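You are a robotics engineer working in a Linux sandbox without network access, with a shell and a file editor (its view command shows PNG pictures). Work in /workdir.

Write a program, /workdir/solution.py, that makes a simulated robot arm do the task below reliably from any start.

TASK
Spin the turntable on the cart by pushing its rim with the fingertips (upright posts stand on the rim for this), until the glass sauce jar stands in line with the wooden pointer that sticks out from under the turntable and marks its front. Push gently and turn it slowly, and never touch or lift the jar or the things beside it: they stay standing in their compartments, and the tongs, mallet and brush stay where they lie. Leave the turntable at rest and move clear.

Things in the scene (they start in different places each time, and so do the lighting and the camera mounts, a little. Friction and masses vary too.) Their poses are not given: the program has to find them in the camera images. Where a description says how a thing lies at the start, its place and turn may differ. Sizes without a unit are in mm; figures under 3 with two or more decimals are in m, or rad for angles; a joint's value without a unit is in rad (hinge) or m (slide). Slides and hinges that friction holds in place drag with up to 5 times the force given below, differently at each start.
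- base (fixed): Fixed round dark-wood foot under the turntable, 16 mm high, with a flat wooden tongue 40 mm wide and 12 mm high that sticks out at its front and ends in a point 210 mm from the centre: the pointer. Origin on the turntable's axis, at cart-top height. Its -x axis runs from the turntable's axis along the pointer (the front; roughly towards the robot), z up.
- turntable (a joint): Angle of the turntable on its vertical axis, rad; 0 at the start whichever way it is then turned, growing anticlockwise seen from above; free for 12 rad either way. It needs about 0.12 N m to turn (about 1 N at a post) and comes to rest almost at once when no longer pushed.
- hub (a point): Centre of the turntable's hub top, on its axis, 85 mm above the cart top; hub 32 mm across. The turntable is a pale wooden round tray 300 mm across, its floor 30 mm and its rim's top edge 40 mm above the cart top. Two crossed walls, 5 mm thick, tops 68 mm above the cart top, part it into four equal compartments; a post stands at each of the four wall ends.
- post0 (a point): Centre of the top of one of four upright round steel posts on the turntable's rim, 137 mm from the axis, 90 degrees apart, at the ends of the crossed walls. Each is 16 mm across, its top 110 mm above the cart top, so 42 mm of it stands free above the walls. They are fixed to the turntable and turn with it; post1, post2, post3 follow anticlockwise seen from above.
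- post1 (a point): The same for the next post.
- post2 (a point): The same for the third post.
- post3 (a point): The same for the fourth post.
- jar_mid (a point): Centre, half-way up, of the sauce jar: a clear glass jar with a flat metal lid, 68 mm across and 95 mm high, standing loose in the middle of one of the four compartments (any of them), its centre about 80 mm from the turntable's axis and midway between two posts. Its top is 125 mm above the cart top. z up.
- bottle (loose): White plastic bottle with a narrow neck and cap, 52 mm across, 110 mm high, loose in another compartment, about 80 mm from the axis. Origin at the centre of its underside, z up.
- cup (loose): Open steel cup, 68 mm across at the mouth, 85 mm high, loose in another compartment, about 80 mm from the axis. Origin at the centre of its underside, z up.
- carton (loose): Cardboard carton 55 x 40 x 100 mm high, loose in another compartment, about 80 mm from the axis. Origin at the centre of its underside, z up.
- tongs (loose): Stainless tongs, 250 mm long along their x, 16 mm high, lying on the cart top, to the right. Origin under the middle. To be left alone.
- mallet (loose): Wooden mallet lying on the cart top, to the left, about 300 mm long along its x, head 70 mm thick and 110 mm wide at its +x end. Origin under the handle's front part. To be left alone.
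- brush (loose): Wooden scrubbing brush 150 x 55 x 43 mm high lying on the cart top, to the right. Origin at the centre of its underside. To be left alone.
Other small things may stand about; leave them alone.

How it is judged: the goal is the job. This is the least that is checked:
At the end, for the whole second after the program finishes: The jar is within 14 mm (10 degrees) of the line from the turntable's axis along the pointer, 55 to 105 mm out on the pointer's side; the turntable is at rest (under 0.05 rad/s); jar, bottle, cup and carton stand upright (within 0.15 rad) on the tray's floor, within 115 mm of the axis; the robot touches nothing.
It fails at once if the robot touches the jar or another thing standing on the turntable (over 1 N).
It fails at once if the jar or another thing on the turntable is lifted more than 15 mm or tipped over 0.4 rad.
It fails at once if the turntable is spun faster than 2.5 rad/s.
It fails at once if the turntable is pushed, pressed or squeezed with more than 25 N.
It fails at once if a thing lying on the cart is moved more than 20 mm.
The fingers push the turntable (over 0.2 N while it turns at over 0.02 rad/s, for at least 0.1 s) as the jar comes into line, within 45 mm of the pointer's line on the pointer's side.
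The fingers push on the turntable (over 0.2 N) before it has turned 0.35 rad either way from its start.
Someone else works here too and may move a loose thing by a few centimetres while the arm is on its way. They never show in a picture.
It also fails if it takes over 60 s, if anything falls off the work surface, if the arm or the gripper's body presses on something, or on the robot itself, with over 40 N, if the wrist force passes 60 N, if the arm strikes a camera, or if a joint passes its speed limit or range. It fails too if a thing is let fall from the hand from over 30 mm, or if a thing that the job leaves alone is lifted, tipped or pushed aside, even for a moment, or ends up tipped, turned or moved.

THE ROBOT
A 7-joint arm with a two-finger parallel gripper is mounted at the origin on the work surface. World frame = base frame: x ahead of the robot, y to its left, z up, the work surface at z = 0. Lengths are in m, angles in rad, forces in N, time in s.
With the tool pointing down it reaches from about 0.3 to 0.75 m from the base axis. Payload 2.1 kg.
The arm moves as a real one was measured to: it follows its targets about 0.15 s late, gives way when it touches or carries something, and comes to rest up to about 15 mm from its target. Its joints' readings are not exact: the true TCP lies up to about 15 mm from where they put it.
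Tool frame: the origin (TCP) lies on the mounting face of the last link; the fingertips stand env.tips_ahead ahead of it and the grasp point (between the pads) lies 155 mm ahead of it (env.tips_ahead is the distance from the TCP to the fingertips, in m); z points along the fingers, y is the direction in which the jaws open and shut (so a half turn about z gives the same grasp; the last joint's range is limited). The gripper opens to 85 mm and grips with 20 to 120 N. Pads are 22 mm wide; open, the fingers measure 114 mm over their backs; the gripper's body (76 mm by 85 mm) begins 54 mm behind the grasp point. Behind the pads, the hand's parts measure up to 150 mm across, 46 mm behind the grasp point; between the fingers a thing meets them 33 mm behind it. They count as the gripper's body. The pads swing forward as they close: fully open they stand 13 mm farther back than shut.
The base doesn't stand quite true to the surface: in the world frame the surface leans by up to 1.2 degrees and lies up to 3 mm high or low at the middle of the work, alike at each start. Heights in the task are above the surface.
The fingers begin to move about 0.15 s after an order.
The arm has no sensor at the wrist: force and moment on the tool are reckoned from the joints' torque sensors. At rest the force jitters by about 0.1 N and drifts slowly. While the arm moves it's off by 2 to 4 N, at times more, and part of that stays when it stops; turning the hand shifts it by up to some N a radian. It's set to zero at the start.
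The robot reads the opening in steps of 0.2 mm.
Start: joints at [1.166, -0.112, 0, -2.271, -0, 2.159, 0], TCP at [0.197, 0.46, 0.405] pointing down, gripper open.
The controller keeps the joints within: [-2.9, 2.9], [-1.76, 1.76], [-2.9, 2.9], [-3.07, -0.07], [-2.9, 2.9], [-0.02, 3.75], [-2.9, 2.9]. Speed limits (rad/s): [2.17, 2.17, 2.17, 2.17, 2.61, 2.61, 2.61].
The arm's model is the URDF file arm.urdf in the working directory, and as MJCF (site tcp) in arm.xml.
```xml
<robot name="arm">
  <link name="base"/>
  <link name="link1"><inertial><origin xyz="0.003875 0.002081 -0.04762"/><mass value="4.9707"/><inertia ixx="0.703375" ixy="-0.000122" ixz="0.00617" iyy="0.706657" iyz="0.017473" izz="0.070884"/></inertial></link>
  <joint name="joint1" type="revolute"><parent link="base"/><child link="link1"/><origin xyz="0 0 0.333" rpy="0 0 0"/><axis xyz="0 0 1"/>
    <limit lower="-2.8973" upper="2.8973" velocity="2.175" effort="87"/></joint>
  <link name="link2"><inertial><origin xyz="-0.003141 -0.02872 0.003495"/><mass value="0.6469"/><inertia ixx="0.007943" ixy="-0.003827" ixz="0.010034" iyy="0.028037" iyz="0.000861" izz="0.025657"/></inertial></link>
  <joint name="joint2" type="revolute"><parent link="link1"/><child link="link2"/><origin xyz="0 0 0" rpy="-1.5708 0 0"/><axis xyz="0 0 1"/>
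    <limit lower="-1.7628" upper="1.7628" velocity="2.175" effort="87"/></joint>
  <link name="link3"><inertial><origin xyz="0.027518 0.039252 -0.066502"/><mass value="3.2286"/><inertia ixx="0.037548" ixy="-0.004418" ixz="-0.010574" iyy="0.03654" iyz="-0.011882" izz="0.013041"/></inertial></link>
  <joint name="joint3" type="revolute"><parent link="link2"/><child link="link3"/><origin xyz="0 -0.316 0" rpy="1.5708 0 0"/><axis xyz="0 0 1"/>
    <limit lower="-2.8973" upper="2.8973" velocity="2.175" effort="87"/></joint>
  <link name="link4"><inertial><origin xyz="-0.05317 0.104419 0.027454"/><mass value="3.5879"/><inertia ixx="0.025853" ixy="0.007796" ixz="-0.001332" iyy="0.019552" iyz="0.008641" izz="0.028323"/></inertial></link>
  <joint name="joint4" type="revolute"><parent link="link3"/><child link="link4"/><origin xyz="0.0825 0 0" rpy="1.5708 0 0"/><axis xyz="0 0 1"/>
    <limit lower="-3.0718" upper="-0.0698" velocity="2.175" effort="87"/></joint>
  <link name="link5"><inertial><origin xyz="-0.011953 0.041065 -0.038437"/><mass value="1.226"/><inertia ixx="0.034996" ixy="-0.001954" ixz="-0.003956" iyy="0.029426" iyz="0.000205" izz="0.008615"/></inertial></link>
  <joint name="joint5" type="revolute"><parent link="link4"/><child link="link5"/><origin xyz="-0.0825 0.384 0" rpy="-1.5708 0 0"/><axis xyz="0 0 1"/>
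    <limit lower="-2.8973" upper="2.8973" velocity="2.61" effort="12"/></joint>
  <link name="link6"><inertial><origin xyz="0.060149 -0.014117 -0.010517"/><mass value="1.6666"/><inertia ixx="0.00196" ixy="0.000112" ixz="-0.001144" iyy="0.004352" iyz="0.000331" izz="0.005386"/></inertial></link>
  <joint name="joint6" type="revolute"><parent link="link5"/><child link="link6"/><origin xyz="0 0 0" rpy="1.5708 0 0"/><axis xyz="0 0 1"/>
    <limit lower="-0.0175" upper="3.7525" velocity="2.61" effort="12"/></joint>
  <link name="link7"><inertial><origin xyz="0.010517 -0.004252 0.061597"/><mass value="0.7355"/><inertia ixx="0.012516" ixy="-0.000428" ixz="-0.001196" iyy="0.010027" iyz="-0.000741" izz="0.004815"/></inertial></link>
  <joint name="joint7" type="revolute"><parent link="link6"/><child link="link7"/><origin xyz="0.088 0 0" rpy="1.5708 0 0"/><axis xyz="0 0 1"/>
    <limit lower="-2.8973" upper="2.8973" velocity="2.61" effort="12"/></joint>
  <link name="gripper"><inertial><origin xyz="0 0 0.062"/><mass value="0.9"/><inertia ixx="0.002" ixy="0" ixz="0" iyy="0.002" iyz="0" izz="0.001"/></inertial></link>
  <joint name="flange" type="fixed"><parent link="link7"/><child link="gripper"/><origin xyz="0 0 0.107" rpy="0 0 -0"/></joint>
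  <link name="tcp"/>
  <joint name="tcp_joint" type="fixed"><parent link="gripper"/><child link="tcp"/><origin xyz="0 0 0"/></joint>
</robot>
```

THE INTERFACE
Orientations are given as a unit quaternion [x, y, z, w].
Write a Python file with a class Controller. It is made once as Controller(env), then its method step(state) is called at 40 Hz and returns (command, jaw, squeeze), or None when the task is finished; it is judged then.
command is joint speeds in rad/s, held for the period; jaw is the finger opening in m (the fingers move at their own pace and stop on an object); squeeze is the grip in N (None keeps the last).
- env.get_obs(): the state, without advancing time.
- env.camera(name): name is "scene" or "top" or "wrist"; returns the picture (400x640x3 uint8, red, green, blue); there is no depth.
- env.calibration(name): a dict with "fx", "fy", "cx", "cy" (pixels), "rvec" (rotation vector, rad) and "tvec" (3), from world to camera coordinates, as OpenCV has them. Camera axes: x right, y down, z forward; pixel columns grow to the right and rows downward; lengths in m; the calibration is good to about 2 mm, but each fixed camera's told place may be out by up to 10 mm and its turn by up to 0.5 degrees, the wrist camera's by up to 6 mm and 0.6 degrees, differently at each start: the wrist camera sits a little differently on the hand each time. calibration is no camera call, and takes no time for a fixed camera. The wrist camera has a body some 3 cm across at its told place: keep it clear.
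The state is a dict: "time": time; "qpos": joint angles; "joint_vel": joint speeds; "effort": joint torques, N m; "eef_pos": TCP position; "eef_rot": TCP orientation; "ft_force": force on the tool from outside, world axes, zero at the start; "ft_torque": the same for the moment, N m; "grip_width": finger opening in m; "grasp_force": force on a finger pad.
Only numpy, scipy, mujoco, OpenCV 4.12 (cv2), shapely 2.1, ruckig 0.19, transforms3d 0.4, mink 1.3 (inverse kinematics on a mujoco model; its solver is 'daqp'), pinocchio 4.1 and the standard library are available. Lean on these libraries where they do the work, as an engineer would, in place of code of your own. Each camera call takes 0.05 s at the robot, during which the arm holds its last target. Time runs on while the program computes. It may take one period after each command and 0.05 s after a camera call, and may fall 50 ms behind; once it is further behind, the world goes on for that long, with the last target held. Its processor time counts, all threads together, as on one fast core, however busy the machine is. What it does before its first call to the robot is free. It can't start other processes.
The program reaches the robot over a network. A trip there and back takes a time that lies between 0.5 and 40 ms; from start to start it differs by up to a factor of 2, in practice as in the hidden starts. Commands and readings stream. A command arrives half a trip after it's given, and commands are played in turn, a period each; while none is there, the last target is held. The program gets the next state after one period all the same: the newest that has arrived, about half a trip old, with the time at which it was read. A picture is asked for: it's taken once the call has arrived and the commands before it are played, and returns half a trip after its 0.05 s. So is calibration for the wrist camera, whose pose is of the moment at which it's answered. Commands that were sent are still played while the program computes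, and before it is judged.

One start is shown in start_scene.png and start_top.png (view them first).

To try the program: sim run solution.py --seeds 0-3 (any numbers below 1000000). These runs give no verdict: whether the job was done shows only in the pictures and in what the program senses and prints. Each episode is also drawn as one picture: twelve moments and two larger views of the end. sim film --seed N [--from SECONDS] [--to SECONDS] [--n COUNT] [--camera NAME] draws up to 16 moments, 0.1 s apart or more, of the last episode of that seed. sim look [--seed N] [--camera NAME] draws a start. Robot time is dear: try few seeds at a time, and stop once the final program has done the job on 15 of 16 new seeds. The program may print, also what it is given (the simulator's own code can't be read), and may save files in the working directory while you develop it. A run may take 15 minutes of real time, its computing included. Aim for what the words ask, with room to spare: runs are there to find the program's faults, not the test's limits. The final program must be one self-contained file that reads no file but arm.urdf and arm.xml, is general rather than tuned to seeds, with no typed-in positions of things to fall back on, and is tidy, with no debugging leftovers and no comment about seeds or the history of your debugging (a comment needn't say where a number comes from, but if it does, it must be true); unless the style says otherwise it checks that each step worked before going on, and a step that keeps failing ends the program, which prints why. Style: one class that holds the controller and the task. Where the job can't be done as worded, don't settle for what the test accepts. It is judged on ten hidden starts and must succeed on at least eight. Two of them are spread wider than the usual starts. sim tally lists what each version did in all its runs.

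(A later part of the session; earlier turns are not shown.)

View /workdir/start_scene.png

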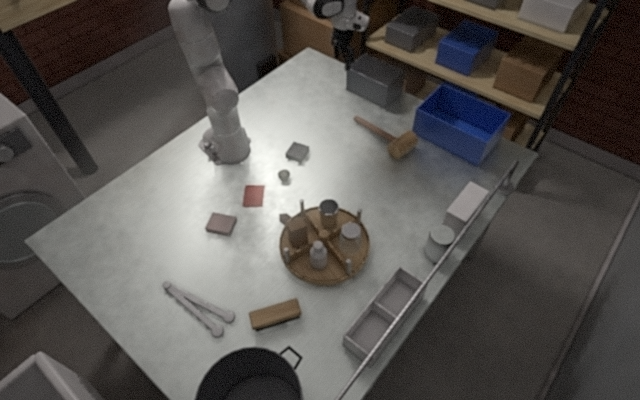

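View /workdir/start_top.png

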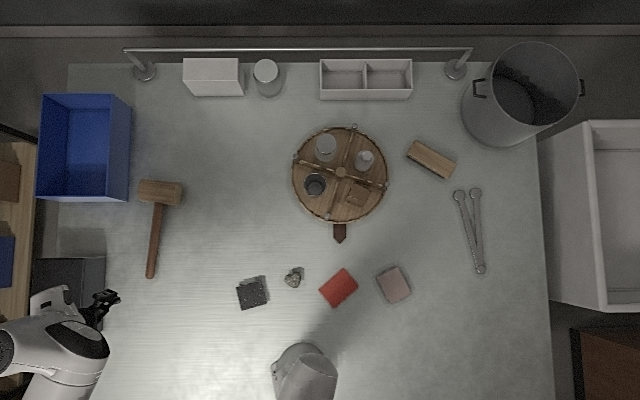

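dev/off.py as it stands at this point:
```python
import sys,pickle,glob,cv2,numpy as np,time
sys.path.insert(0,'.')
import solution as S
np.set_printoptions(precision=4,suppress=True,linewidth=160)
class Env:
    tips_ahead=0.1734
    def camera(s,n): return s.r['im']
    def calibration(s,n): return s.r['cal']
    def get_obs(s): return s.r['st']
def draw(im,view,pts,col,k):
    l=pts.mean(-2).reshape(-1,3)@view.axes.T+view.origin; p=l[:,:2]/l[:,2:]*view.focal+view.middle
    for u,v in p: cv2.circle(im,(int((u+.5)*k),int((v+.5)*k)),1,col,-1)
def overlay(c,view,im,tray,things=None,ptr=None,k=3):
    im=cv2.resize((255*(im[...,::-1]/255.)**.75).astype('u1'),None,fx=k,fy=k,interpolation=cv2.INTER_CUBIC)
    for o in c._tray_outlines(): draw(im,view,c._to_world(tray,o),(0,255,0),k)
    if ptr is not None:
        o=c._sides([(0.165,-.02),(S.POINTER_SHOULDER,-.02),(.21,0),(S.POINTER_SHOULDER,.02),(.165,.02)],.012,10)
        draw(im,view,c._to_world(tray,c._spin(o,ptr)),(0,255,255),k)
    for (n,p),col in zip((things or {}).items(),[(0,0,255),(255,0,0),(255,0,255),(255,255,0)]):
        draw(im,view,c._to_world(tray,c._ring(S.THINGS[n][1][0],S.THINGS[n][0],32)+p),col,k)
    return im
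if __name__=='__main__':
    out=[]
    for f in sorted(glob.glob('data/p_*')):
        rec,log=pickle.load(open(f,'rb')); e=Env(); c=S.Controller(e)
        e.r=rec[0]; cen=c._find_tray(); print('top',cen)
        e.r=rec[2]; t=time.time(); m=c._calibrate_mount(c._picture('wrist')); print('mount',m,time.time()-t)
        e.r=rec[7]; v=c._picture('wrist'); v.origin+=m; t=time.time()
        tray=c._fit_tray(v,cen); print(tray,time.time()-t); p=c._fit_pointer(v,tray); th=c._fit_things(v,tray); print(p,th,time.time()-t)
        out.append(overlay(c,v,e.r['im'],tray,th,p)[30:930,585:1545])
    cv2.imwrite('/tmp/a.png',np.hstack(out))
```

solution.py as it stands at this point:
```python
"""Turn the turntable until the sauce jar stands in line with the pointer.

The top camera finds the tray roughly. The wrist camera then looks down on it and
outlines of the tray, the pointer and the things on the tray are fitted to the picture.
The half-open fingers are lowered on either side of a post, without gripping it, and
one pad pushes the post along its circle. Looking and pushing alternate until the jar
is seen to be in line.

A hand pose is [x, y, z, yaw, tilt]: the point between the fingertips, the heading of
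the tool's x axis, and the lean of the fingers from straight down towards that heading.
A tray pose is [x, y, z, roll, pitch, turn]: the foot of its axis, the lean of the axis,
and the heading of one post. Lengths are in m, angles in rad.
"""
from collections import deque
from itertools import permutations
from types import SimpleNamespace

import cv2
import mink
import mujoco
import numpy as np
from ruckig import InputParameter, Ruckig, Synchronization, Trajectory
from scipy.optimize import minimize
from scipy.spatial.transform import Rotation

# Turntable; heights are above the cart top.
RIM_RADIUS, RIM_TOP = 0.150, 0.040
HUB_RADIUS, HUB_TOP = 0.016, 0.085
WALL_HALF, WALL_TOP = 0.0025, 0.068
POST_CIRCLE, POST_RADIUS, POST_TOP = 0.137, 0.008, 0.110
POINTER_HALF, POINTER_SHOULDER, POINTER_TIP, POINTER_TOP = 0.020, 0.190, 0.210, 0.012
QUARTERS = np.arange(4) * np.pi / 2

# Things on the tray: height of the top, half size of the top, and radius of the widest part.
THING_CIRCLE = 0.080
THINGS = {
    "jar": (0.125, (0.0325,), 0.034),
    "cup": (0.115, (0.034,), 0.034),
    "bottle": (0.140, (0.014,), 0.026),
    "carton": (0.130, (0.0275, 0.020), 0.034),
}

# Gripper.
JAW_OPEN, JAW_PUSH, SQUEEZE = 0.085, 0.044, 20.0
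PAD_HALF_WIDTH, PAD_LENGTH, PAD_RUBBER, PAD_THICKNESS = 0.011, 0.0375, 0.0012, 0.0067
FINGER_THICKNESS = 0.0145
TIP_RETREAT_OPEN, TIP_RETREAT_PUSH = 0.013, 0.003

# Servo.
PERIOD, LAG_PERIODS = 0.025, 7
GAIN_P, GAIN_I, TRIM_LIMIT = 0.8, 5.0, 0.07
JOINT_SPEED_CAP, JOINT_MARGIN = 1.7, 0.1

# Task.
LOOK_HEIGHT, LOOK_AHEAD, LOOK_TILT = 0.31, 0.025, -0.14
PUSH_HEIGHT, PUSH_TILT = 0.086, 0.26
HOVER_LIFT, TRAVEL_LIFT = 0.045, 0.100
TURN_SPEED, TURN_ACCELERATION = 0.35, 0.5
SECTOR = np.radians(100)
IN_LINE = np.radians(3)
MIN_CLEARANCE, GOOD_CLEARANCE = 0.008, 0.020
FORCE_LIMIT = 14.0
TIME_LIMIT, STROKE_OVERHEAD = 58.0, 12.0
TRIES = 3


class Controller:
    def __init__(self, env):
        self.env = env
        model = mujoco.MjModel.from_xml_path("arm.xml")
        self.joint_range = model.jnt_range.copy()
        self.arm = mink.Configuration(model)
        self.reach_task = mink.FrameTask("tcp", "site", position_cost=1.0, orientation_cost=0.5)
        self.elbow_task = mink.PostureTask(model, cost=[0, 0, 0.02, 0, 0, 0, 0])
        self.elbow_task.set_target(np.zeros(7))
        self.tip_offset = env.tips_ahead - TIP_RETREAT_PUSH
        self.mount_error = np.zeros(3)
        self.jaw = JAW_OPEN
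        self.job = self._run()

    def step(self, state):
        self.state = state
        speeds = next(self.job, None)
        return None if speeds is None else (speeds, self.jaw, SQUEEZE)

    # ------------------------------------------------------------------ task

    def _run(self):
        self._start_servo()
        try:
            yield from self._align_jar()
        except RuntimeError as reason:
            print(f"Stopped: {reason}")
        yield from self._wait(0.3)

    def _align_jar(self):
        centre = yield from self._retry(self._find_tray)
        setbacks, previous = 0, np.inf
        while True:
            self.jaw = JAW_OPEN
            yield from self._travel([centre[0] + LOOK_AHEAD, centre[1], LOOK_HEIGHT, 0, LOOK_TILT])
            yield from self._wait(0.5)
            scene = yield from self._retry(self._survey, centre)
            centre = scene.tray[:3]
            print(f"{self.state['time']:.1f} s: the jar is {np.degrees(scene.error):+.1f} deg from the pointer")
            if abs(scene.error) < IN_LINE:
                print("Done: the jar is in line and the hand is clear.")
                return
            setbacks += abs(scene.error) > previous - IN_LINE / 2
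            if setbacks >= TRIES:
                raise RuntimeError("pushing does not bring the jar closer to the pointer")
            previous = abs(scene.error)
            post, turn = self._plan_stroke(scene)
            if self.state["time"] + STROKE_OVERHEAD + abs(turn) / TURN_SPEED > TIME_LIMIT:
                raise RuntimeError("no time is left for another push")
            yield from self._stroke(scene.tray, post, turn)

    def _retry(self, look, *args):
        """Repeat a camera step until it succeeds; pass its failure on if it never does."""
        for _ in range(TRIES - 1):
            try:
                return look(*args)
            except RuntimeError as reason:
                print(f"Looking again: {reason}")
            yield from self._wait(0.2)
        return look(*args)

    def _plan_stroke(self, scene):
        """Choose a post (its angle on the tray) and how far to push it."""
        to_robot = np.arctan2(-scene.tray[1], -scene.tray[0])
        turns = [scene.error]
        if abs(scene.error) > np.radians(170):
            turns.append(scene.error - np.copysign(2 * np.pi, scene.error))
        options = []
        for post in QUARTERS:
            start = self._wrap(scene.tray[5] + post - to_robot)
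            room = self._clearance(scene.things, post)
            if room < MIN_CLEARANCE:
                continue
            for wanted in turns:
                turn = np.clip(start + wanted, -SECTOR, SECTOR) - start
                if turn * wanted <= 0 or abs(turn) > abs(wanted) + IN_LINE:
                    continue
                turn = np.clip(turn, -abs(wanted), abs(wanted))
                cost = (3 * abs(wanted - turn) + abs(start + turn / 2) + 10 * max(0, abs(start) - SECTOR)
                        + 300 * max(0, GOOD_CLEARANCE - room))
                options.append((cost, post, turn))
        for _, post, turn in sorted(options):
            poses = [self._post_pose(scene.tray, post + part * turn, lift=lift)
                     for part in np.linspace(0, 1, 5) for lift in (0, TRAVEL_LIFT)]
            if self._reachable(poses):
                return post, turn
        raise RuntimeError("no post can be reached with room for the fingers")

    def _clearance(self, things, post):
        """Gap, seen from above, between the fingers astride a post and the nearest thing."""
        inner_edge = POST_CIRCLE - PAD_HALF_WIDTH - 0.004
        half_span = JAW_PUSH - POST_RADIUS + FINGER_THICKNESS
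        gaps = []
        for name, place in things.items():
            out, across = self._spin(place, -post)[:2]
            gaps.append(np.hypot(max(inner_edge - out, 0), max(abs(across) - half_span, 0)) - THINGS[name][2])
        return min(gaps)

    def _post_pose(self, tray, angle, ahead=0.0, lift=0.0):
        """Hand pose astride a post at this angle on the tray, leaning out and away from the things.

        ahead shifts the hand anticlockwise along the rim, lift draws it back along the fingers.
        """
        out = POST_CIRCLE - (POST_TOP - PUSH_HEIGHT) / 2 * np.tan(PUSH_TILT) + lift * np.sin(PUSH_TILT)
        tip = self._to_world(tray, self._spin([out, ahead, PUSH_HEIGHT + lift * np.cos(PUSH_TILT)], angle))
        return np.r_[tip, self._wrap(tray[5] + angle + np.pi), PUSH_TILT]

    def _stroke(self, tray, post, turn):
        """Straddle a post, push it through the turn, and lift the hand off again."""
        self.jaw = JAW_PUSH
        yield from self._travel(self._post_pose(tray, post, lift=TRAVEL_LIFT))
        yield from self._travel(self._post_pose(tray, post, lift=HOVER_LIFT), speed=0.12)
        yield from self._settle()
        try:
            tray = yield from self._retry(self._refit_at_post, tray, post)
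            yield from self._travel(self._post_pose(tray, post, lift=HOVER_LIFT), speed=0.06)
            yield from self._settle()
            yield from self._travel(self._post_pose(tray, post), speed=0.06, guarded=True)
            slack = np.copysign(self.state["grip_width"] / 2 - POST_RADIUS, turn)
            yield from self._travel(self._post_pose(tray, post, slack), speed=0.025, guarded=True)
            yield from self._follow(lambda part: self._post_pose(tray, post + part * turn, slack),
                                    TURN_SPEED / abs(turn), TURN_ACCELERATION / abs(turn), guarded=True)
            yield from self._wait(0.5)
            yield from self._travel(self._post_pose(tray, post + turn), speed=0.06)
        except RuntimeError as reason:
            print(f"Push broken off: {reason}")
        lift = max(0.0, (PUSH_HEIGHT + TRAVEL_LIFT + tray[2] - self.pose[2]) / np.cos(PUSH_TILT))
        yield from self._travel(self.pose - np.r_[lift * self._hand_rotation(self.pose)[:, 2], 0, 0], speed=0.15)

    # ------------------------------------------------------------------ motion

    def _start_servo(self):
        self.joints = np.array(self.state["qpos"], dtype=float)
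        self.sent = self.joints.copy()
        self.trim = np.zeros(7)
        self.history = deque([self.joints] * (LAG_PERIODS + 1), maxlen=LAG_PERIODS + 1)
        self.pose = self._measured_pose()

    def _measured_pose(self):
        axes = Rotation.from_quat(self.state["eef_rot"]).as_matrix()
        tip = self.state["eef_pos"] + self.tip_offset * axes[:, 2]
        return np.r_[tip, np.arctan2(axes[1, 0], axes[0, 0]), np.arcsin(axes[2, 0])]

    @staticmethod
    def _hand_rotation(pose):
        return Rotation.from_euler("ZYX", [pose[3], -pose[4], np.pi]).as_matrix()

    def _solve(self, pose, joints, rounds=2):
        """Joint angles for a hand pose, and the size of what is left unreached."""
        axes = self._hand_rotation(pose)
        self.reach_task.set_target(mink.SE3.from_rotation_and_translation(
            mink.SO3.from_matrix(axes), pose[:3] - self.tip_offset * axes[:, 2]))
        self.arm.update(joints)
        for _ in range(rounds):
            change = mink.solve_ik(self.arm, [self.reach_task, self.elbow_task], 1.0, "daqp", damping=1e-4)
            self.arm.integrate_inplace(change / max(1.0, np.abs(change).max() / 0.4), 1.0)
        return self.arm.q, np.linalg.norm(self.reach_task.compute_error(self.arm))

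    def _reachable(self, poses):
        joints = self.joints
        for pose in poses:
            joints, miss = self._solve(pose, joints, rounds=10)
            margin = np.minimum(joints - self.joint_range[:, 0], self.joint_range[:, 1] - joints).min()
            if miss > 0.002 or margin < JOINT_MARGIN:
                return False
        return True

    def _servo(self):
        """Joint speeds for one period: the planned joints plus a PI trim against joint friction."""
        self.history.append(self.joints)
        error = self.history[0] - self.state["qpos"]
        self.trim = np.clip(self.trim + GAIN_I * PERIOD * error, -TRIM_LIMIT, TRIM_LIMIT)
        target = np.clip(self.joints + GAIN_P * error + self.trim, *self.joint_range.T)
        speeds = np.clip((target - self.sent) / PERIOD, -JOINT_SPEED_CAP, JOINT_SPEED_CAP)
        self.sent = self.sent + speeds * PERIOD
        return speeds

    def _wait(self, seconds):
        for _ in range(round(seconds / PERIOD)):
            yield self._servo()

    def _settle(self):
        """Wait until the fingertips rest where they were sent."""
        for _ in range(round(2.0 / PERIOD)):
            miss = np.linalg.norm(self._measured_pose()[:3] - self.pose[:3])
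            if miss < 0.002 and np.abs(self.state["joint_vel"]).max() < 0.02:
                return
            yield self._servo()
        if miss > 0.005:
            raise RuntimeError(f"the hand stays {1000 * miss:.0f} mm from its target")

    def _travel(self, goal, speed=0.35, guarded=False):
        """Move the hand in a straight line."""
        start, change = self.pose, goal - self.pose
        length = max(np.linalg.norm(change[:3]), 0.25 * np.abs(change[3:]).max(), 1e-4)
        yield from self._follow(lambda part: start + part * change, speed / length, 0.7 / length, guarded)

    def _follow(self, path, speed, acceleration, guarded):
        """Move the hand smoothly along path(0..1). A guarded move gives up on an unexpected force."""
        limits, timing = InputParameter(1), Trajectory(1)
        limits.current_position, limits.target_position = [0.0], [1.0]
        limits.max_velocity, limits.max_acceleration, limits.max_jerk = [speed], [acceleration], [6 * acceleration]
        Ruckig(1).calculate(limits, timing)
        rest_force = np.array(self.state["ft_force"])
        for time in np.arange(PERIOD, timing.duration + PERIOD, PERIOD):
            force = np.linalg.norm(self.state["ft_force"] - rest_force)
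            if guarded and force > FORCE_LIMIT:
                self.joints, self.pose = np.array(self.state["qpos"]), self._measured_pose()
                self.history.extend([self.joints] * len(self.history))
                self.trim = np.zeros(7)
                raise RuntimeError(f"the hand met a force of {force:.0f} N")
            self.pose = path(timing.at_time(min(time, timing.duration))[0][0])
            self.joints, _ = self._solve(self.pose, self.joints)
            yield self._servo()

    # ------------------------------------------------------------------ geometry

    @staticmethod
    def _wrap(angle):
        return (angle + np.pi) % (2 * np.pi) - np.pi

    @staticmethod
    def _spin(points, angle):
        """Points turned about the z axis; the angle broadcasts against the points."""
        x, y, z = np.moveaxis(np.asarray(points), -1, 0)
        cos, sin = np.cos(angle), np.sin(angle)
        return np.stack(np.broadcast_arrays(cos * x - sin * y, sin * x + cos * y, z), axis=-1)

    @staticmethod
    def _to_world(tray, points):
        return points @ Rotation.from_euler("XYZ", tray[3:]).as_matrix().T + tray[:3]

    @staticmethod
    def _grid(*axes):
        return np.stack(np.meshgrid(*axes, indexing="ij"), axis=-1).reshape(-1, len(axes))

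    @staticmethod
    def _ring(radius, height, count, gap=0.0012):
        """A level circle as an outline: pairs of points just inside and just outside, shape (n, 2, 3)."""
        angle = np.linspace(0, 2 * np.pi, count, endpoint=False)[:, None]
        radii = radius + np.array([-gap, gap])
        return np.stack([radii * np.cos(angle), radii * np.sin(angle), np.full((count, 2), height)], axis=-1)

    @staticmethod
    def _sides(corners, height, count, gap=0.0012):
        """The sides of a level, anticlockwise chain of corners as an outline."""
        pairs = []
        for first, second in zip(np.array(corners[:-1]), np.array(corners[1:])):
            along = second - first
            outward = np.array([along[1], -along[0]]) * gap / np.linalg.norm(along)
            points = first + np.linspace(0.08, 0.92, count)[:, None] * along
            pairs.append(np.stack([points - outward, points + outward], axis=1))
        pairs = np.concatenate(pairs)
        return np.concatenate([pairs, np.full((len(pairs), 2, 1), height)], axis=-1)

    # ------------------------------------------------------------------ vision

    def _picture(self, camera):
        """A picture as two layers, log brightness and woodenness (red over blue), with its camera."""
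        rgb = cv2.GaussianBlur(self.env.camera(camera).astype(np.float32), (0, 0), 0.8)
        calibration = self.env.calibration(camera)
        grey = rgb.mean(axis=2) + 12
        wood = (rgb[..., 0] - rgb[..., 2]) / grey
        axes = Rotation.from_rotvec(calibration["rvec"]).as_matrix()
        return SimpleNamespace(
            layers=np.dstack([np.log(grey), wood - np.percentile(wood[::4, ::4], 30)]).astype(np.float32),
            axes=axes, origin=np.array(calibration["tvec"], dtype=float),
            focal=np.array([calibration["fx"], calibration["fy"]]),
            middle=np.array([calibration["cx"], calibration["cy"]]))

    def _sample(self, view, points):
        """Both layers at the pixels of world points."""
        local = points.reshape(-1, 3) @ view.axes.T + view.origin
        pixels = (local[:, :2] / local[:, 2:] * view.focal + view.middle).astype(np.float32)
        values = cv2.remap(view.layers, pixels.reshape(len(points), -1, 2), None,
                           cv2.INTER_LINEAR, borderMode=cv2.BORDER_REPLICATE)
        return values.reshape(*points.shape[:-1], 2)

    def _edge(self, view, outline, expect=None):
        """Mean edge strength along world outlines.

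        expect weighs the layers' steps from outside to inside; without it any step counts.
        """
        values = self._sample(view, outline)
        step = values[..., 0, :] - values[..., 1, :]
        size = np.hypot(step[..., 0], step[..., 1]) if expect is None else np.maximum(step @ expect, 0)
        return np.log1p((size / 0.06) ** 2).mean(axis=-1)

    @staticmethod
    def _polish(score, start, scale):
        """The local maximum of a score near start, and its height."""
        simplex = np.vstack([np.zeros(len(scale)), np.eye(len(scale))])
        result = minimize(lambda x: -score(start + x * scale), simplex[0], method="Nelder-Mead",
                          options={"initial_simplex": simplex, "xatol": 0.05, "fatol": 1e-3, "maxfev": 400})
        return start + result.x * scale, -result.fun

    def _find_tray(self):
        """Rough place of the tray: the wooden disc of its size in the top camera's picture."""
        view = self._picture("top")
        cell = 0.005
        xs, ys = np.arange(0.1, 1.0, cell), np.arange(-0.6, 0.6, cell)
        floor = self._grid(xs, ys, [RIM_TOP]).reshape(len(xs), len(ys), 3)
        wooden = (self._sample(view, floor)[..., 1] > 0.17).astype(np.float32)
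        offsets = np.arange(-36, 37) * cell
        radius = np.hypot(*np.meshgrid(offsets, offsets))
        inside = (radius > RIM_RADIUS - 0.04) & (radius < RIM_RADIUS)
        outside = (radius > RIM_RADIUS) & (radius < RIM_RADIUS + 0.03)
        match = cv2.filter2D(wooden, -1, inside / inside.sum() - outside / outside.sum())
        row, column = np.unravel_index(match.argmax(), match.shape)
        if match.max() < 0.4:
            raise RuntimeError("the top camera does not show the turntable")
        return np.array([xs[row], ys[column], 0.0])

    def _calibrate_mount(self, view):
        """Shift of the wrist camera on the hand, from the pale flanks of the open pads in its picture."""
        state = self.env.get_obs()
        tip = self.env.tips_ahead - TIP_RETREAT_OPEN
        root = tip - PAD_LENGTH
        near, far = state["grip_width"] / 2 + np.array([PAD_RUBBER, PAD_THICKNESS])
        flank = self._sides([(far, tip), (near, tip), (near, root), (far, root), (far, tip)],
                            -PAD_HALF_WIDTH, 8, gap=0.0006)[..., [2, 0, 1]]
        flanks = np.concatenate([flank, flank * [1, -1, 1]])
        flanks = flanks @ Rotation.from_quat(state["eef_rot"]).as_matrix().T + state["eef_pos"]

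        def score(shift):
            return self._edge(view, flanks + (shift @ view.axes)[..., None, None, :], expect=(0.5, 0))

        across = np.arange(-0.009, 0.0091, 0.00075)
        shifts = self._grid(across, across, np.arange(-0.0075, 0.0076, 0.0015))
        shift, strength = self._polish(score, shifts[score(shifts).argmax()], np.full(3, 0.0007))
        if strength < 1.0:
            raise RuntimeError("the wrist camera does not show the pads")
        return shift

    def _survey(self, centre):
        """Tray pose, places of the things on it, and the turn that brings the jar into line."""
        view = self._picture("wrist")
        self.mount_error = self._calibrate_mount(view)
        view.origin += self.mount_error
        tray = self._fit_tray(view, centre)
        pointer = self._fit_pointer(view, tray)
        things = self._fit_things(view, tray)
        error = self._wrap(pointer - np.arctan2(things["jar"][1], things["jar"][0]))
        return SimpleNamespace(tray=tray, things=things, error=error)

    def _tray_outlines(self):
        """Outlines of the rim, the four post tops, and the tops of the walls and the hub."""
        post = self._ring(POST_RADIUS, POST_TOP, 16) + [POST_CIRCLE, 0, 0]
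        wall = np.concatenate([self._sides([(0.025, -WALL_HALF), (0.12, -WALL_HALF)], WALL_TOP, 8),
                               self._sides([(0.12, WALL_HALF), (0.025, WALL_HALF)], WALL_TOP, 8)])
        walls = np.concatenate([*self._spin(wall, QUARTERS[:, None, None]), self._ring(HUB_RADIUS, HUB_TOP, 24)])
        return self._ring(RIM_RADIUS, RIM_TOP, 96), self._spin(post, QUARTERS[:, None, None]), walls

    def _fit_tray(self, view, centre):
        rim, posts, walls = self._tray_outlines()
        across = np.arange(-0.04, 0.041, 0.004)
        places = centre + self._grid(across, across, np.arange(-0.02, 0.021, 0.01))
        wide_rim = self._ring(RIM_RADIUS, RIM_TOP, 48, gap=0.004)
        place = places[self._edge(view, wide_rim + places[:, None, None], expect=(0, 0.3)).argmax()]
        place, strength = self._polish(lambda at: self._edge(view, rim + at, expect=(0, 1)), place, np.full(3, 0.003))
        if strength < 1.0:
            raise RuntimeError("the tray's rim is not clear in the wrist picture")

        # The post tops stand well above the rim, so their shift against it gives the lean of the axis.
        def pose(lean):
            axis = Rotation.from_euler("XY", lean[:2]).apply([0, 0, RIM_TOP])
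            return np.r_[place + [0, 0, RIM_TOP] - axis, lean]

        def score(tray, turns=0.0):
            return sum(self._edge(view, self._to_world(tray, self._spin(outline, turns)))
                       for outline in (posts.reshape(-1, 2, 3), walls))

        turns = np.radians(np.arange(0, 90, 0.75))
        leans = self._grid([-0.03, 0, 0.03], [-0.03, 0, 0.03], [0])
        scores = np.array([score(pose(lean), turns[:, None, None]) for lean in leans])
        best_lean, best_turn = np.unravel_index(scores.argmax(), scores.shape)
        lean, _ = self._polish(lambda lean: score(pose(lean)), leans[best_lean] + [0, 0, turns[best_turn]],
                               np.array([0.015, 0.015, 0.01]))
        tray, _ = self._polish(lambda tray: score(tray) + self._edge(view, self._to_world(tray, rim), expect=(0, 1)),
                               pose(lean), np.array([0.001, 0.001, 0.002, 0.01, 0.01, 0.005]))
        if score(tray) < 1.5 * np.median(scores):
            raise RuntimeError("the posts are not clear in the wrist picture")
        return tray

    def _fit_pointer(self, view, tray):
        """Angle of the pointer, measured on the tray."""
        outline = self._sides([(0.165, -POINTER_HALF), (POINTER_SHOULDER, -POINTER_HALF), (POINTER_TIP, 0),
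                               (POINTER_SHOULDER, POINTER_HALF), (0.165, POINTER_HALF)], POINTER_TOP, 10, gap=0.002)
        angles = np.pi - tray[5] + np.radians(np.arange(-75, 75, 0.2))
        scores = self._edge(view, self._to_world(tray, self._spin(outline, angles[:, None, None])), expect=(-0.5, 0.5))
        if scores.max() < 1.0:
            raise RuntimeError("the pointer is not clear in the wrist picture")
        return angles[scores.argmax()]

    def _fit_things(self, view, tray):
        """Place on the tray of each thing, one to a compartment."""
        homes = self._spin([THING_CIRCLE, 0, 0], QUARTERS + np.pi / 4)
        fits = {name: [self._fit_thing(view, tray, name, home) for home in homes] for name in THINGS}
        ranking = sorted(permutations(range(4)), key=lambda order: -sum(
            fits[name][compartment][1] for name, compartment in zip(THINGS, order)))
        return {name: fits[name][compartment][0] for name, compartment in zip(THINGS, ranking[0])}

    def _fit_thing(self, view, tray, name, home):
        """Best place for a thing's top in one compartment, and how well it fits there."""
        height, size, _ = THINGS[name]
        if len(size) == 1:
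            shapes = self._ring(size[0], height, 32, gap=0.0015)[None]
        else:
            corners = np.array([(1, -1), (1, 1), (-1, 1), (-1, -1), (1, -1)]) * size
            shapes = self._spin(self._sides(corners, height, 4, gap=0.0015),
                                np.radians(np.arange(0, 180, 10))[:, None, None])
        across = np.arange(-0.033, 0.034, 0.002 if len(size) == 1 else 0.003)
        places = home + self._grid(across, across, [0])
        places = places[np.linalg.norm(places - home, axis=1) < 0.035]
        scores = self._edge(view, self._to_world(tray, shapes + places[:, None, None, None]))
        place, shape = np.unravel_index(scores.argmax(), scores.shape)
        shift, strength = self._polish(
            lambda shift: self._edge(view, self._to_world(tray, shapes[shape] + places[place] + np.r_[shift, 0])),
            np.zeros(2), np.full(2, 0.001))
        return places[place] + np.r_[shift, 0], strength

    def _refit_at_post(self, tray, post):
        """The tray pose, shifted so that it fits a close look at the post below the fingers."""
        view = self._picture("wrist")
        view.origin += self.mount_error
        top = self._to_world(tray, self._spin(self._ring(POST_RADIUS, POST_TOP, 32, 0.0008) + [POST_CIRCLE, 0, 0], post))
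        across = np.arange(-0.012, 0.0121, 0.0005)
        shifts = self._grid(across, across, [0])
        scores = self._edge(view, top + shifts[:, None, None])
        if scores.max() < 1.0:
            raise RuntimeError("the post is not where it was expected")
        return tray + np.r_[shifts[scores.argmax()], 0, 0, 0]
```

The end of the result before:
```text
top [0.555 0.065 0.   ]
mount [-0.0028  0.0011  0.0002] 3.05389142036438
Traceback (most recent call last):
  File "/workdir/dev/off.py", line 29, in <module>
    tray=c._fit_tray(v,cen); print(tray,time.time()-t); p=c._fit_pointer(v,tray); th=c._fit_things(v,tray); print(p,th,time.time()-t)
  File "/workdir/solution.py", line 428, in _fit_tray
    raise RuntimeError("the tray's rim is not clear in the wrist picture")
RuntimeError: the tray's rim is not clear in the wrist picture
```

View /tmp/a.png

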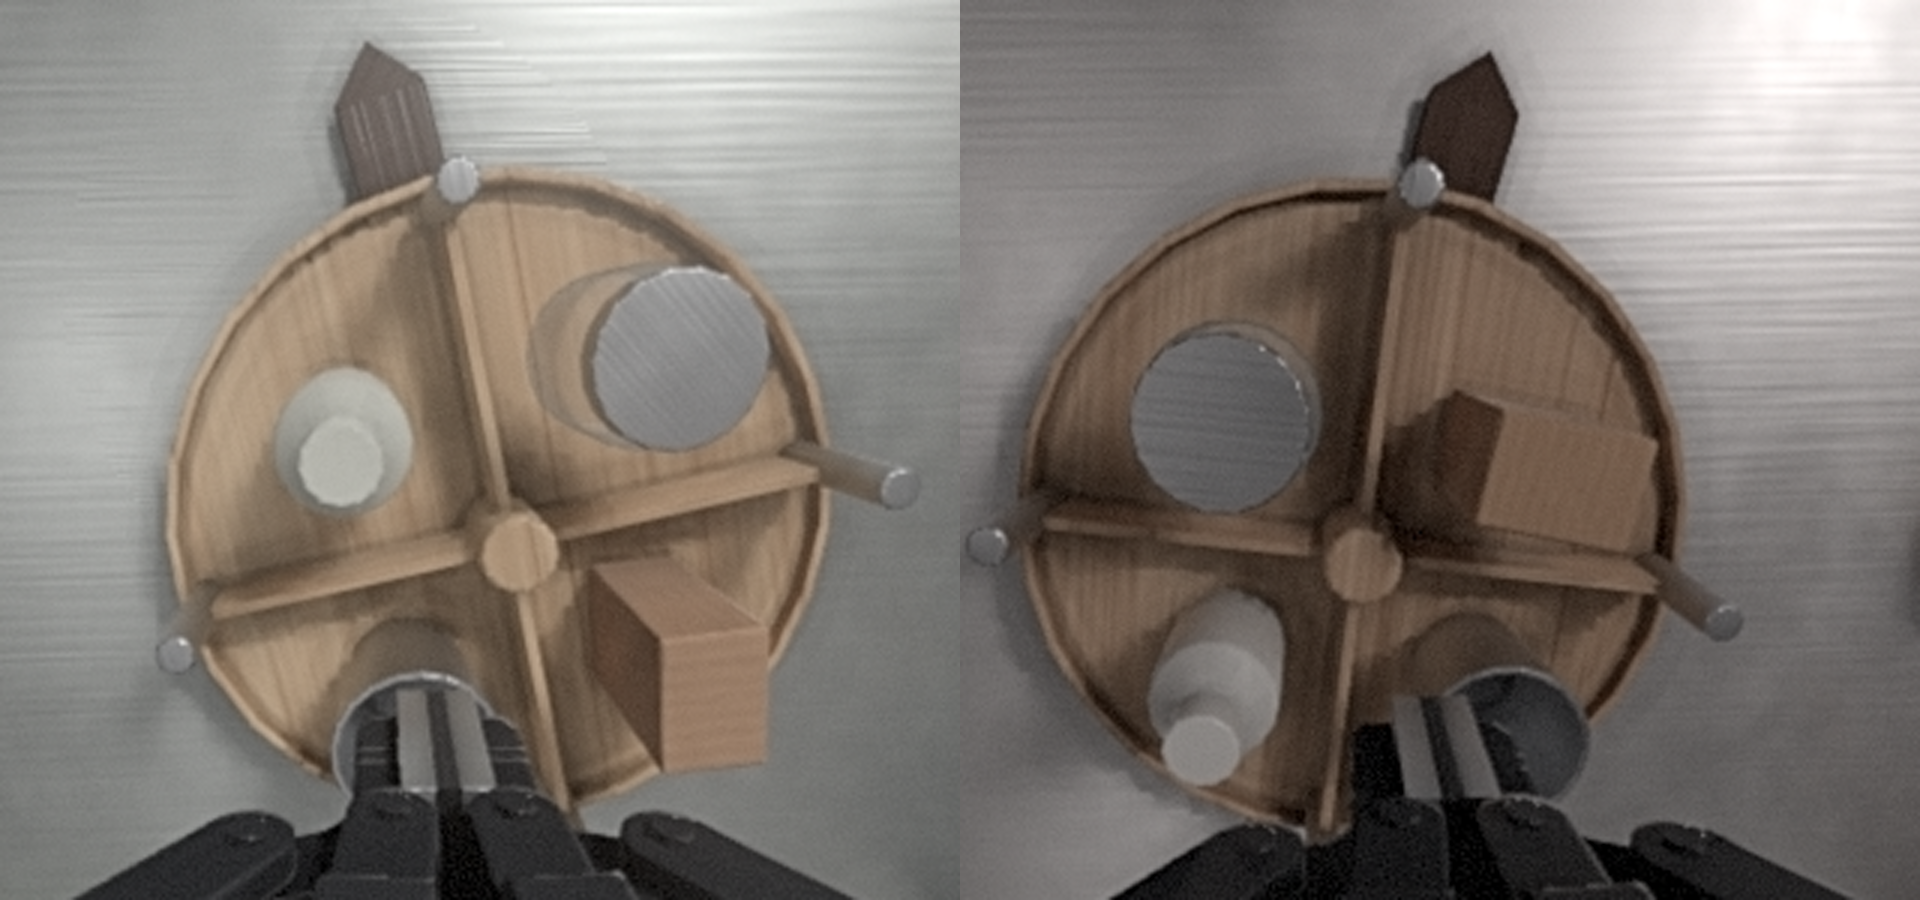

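```bash
cd /workdir; python - <<'E'
import re
s=open('solution.py').read()
s=s.replace('''        local = points.reshape(-1, 3) @ view.axes.T + view.origin
        pixels = (local[:, :2] / local[:, 2:] * view.focal + view.middle).astype(np.float32)
        values = cv2.remap(view.layers, pixels.reshape(len(points), -1, 2), None,
                           cv2.INTER_LINEAR, borderMode=cv2.BORDER_REPLICATE)
''','''        projection = view.lens @ np.c_[view.axes, view.origin]
        pixels = cv2.perspectiveTransform(points.astype(np.float32).reshape(len(points), -1, 3), projection)
        values = cv2.remap(view.layers, pixels, None, cv2.INTER_LINEAR, borderMode=cv2.BORDER_REPLICATE)
''')
s=s.replace('''            focal=np.array([calibration["fx"], calibration["fy"]]),
            middle=np.array([calibration["cx"], calibration["cy"]]))''','''            lens=np.array([[calibration["fx"], 0, calibration["cx"]],
                           [0, calibration["fy"], calibration["cy"]], [0, 0, 1]]))''')
s=s.replace('''        return points @ Rotation.from_euler("XYZ", tray[3:]).as_matrix().T + tray[:3]''','''        placement = np.c_[Rotation.from_euler("XYZ", tray[3:]).as_matrix(), tray[:3]]
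        return cv2.transform(points.reshape(1, -1, 3), placement).reshape(points.shape)''')
s=s.replace('''        self.env = env
''','''        self.env = env
        cv2.setNumThreads(1)
''')
s=s.replace("if strength < 1.0:","if print('  str',strength) or strength < 0.1:").replace("if scores.max() < 1.0:","if print('  max',scores.max(),np.median(scores)) or scores.max() < 0.1:").replace("if score(tray) < 1.5","if print('  posts',score(tray),np.median(scores)) or score(tray) < 0.5")
s=s.replace("        ranking =","        print({n:np.round([f[1] for f in v],2) for n,v in fits.items()})\n        ranking =")
open('solution.py','w').write(s)
s=open('dev/off.py').read()
s=s.replace("p=l[:,:2]/l[:,2:]*view.focal+view.middle","l=l@view.lens.T; p=l[:,:2]/l[:,2:]")
open('dev/off.py','w').write(s)
E
python -m cProfile -s tottime dev/off.py | head -50
```

View /tmp/a.png

```text
top [0.555 0.065 0.   ]
  str 2.4113218450681337
mount [-0.0028  0.0011  0.0002] 0.9163815975189209
  str 0.7817226254828822
  posts 3.7991407 1.1701611
[ 0.5726  0.0421  0.0041 -0.0364 -0.0254  0.2338] 0.2386913299560547
  max 2.2562156610813506 0.016196651351290135
{'jar': array([1.21, 2.23, 1.7 , 2.48]), 'cup': array([1.68, 2.12, 1.54, 2.38]), 'bottle': array([1.36, 1.79, 2.13, 3.03]), 'carton': array([2.15, 2.14, 2.04, 2.93])}
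3.204468495275043 {'jar': array([-0.0451, -0.0365,  0.    ]), 'cup': array([-0.0658,  0.062 ,  0.    ]), 'bottle': array([ 0.0495, -0.0552,  0.    ]), 'carton': array([0.0573, 0.0542, 0.    ])} 0.43972134590148926
top [0.57 0.   0.  ]
  str 2.6023970991986216
mount [ 0.0034  0.0025 -0.0013] 0.6680302619934082
  str 1.1951565511342408
  posts 2.9677095 1.5191021
[ 0.579  -0.0129 -0.0032  0.0161  0.0405  1.4772] 0.16871309280395508
  max 4.19874071113343 0.008839634579675387
{'jar': array([2.65, 2.7 , 2.04, 2.8 ]), 'cup': array([2.65, 2.6 , 2.04, 2.65]), 'bottle': array([2.65, 2.06, 2.87, 3.07]), 'carton': array([2.98, 2.06, 2.08, 3.23])}
1.4026273273204295 {'jar': array([-0.0467,  0.0667,  0.    ]), 'cup': array([0.0785, 0.0504, 0.    ]), 'bottle': array([-0.047 , -0.0519,  0.    ]), 'carton': array([ 0.0325, -0.0657,  0.    ])} 0.36939144134521484
         997865 function calls (980427 primitive calls) in 4.373 seconds

   Ordered by: internal time

   ncalls  tottime  percall  cumtime  percall filename:lineno(function)
      143    0.631    0.004    1.558    0.011 solution.py:392(score)
     3267    0.613    0.000    0.613    0.000 {method 'astype' of 'numpy.ndarray' objects}
        2    0.569    0.285    0.569    0.285 {built-in method _pickle.load}
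     3127    0.426    0.000    0.426    0.000 {perspectiveTransform}
        6    0.123    0.021    0.124    0.021 _shape_base_impl.py:676(dstack)
     7482    0.110    0.000    0.152    0.000 _index_tricks_impl.py:344(__getitem__)
        6    0.108    0.018    0.108    0.018 {GaussianBlur}
     3125    0.099    0.000    1.254    0.000 solution.py:346(_edge)
        1    0.096    0.096    0.096    0.096 {imwrite}
     2887    0.075    0.000    0.188    0.000 solution.py:296(_to_world)
   100/97    0.075    0.001    0.082    0.001 {built-in method _imp.create_dynamic}
   100/78    0.073    0.001    0.158    0.002 {built-in method _imp.exec_dynamic}
     3127    0.072    0.000    0.072    0.000 {remap}
      566    0.064    0.000    0.064    0.000 {built-in method marshal.loads}
        6    0.063    0.010    0.438    0.073 solution.py:326(_picture)
       32    0.051    0.002    0.392    0.012 solution.py:471(_fit_thing)
     5572    0.051    0.000    0.051    0.000 {method 'reduce' of 'numpy.ufunc' objects}
     1172    0.035    0.000    0.087    0.000 solution.py:289(_spin)
       40    0.033    0.001    0.593    0.015 _optimize.py:700(_minimize_neldermead)
     1050    0.030    0.000    0.030    0.000 {method 'read' of '_io.BufferedReader' objects}
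     3127    0.030    0.000    1.098    0.000 solution.py:339(_sample)
     3153    0.028    0.000    0.088    0.000 _methods.py:117(_mean)
     2887    0.026    0.000    0.026    0.000 {transform}
   103019    0.024    0.000    0.025    0.000 {built-in method builtins.isinstance}
        2    0.024    0.012    0.024    0.012 {filter2D}
     3216    0.016    0.000    0.016    0.000 {built-in method posix.stat}
     1322    0.015    0.000    0.017    0.000 shape_base.py:380(stack)
```

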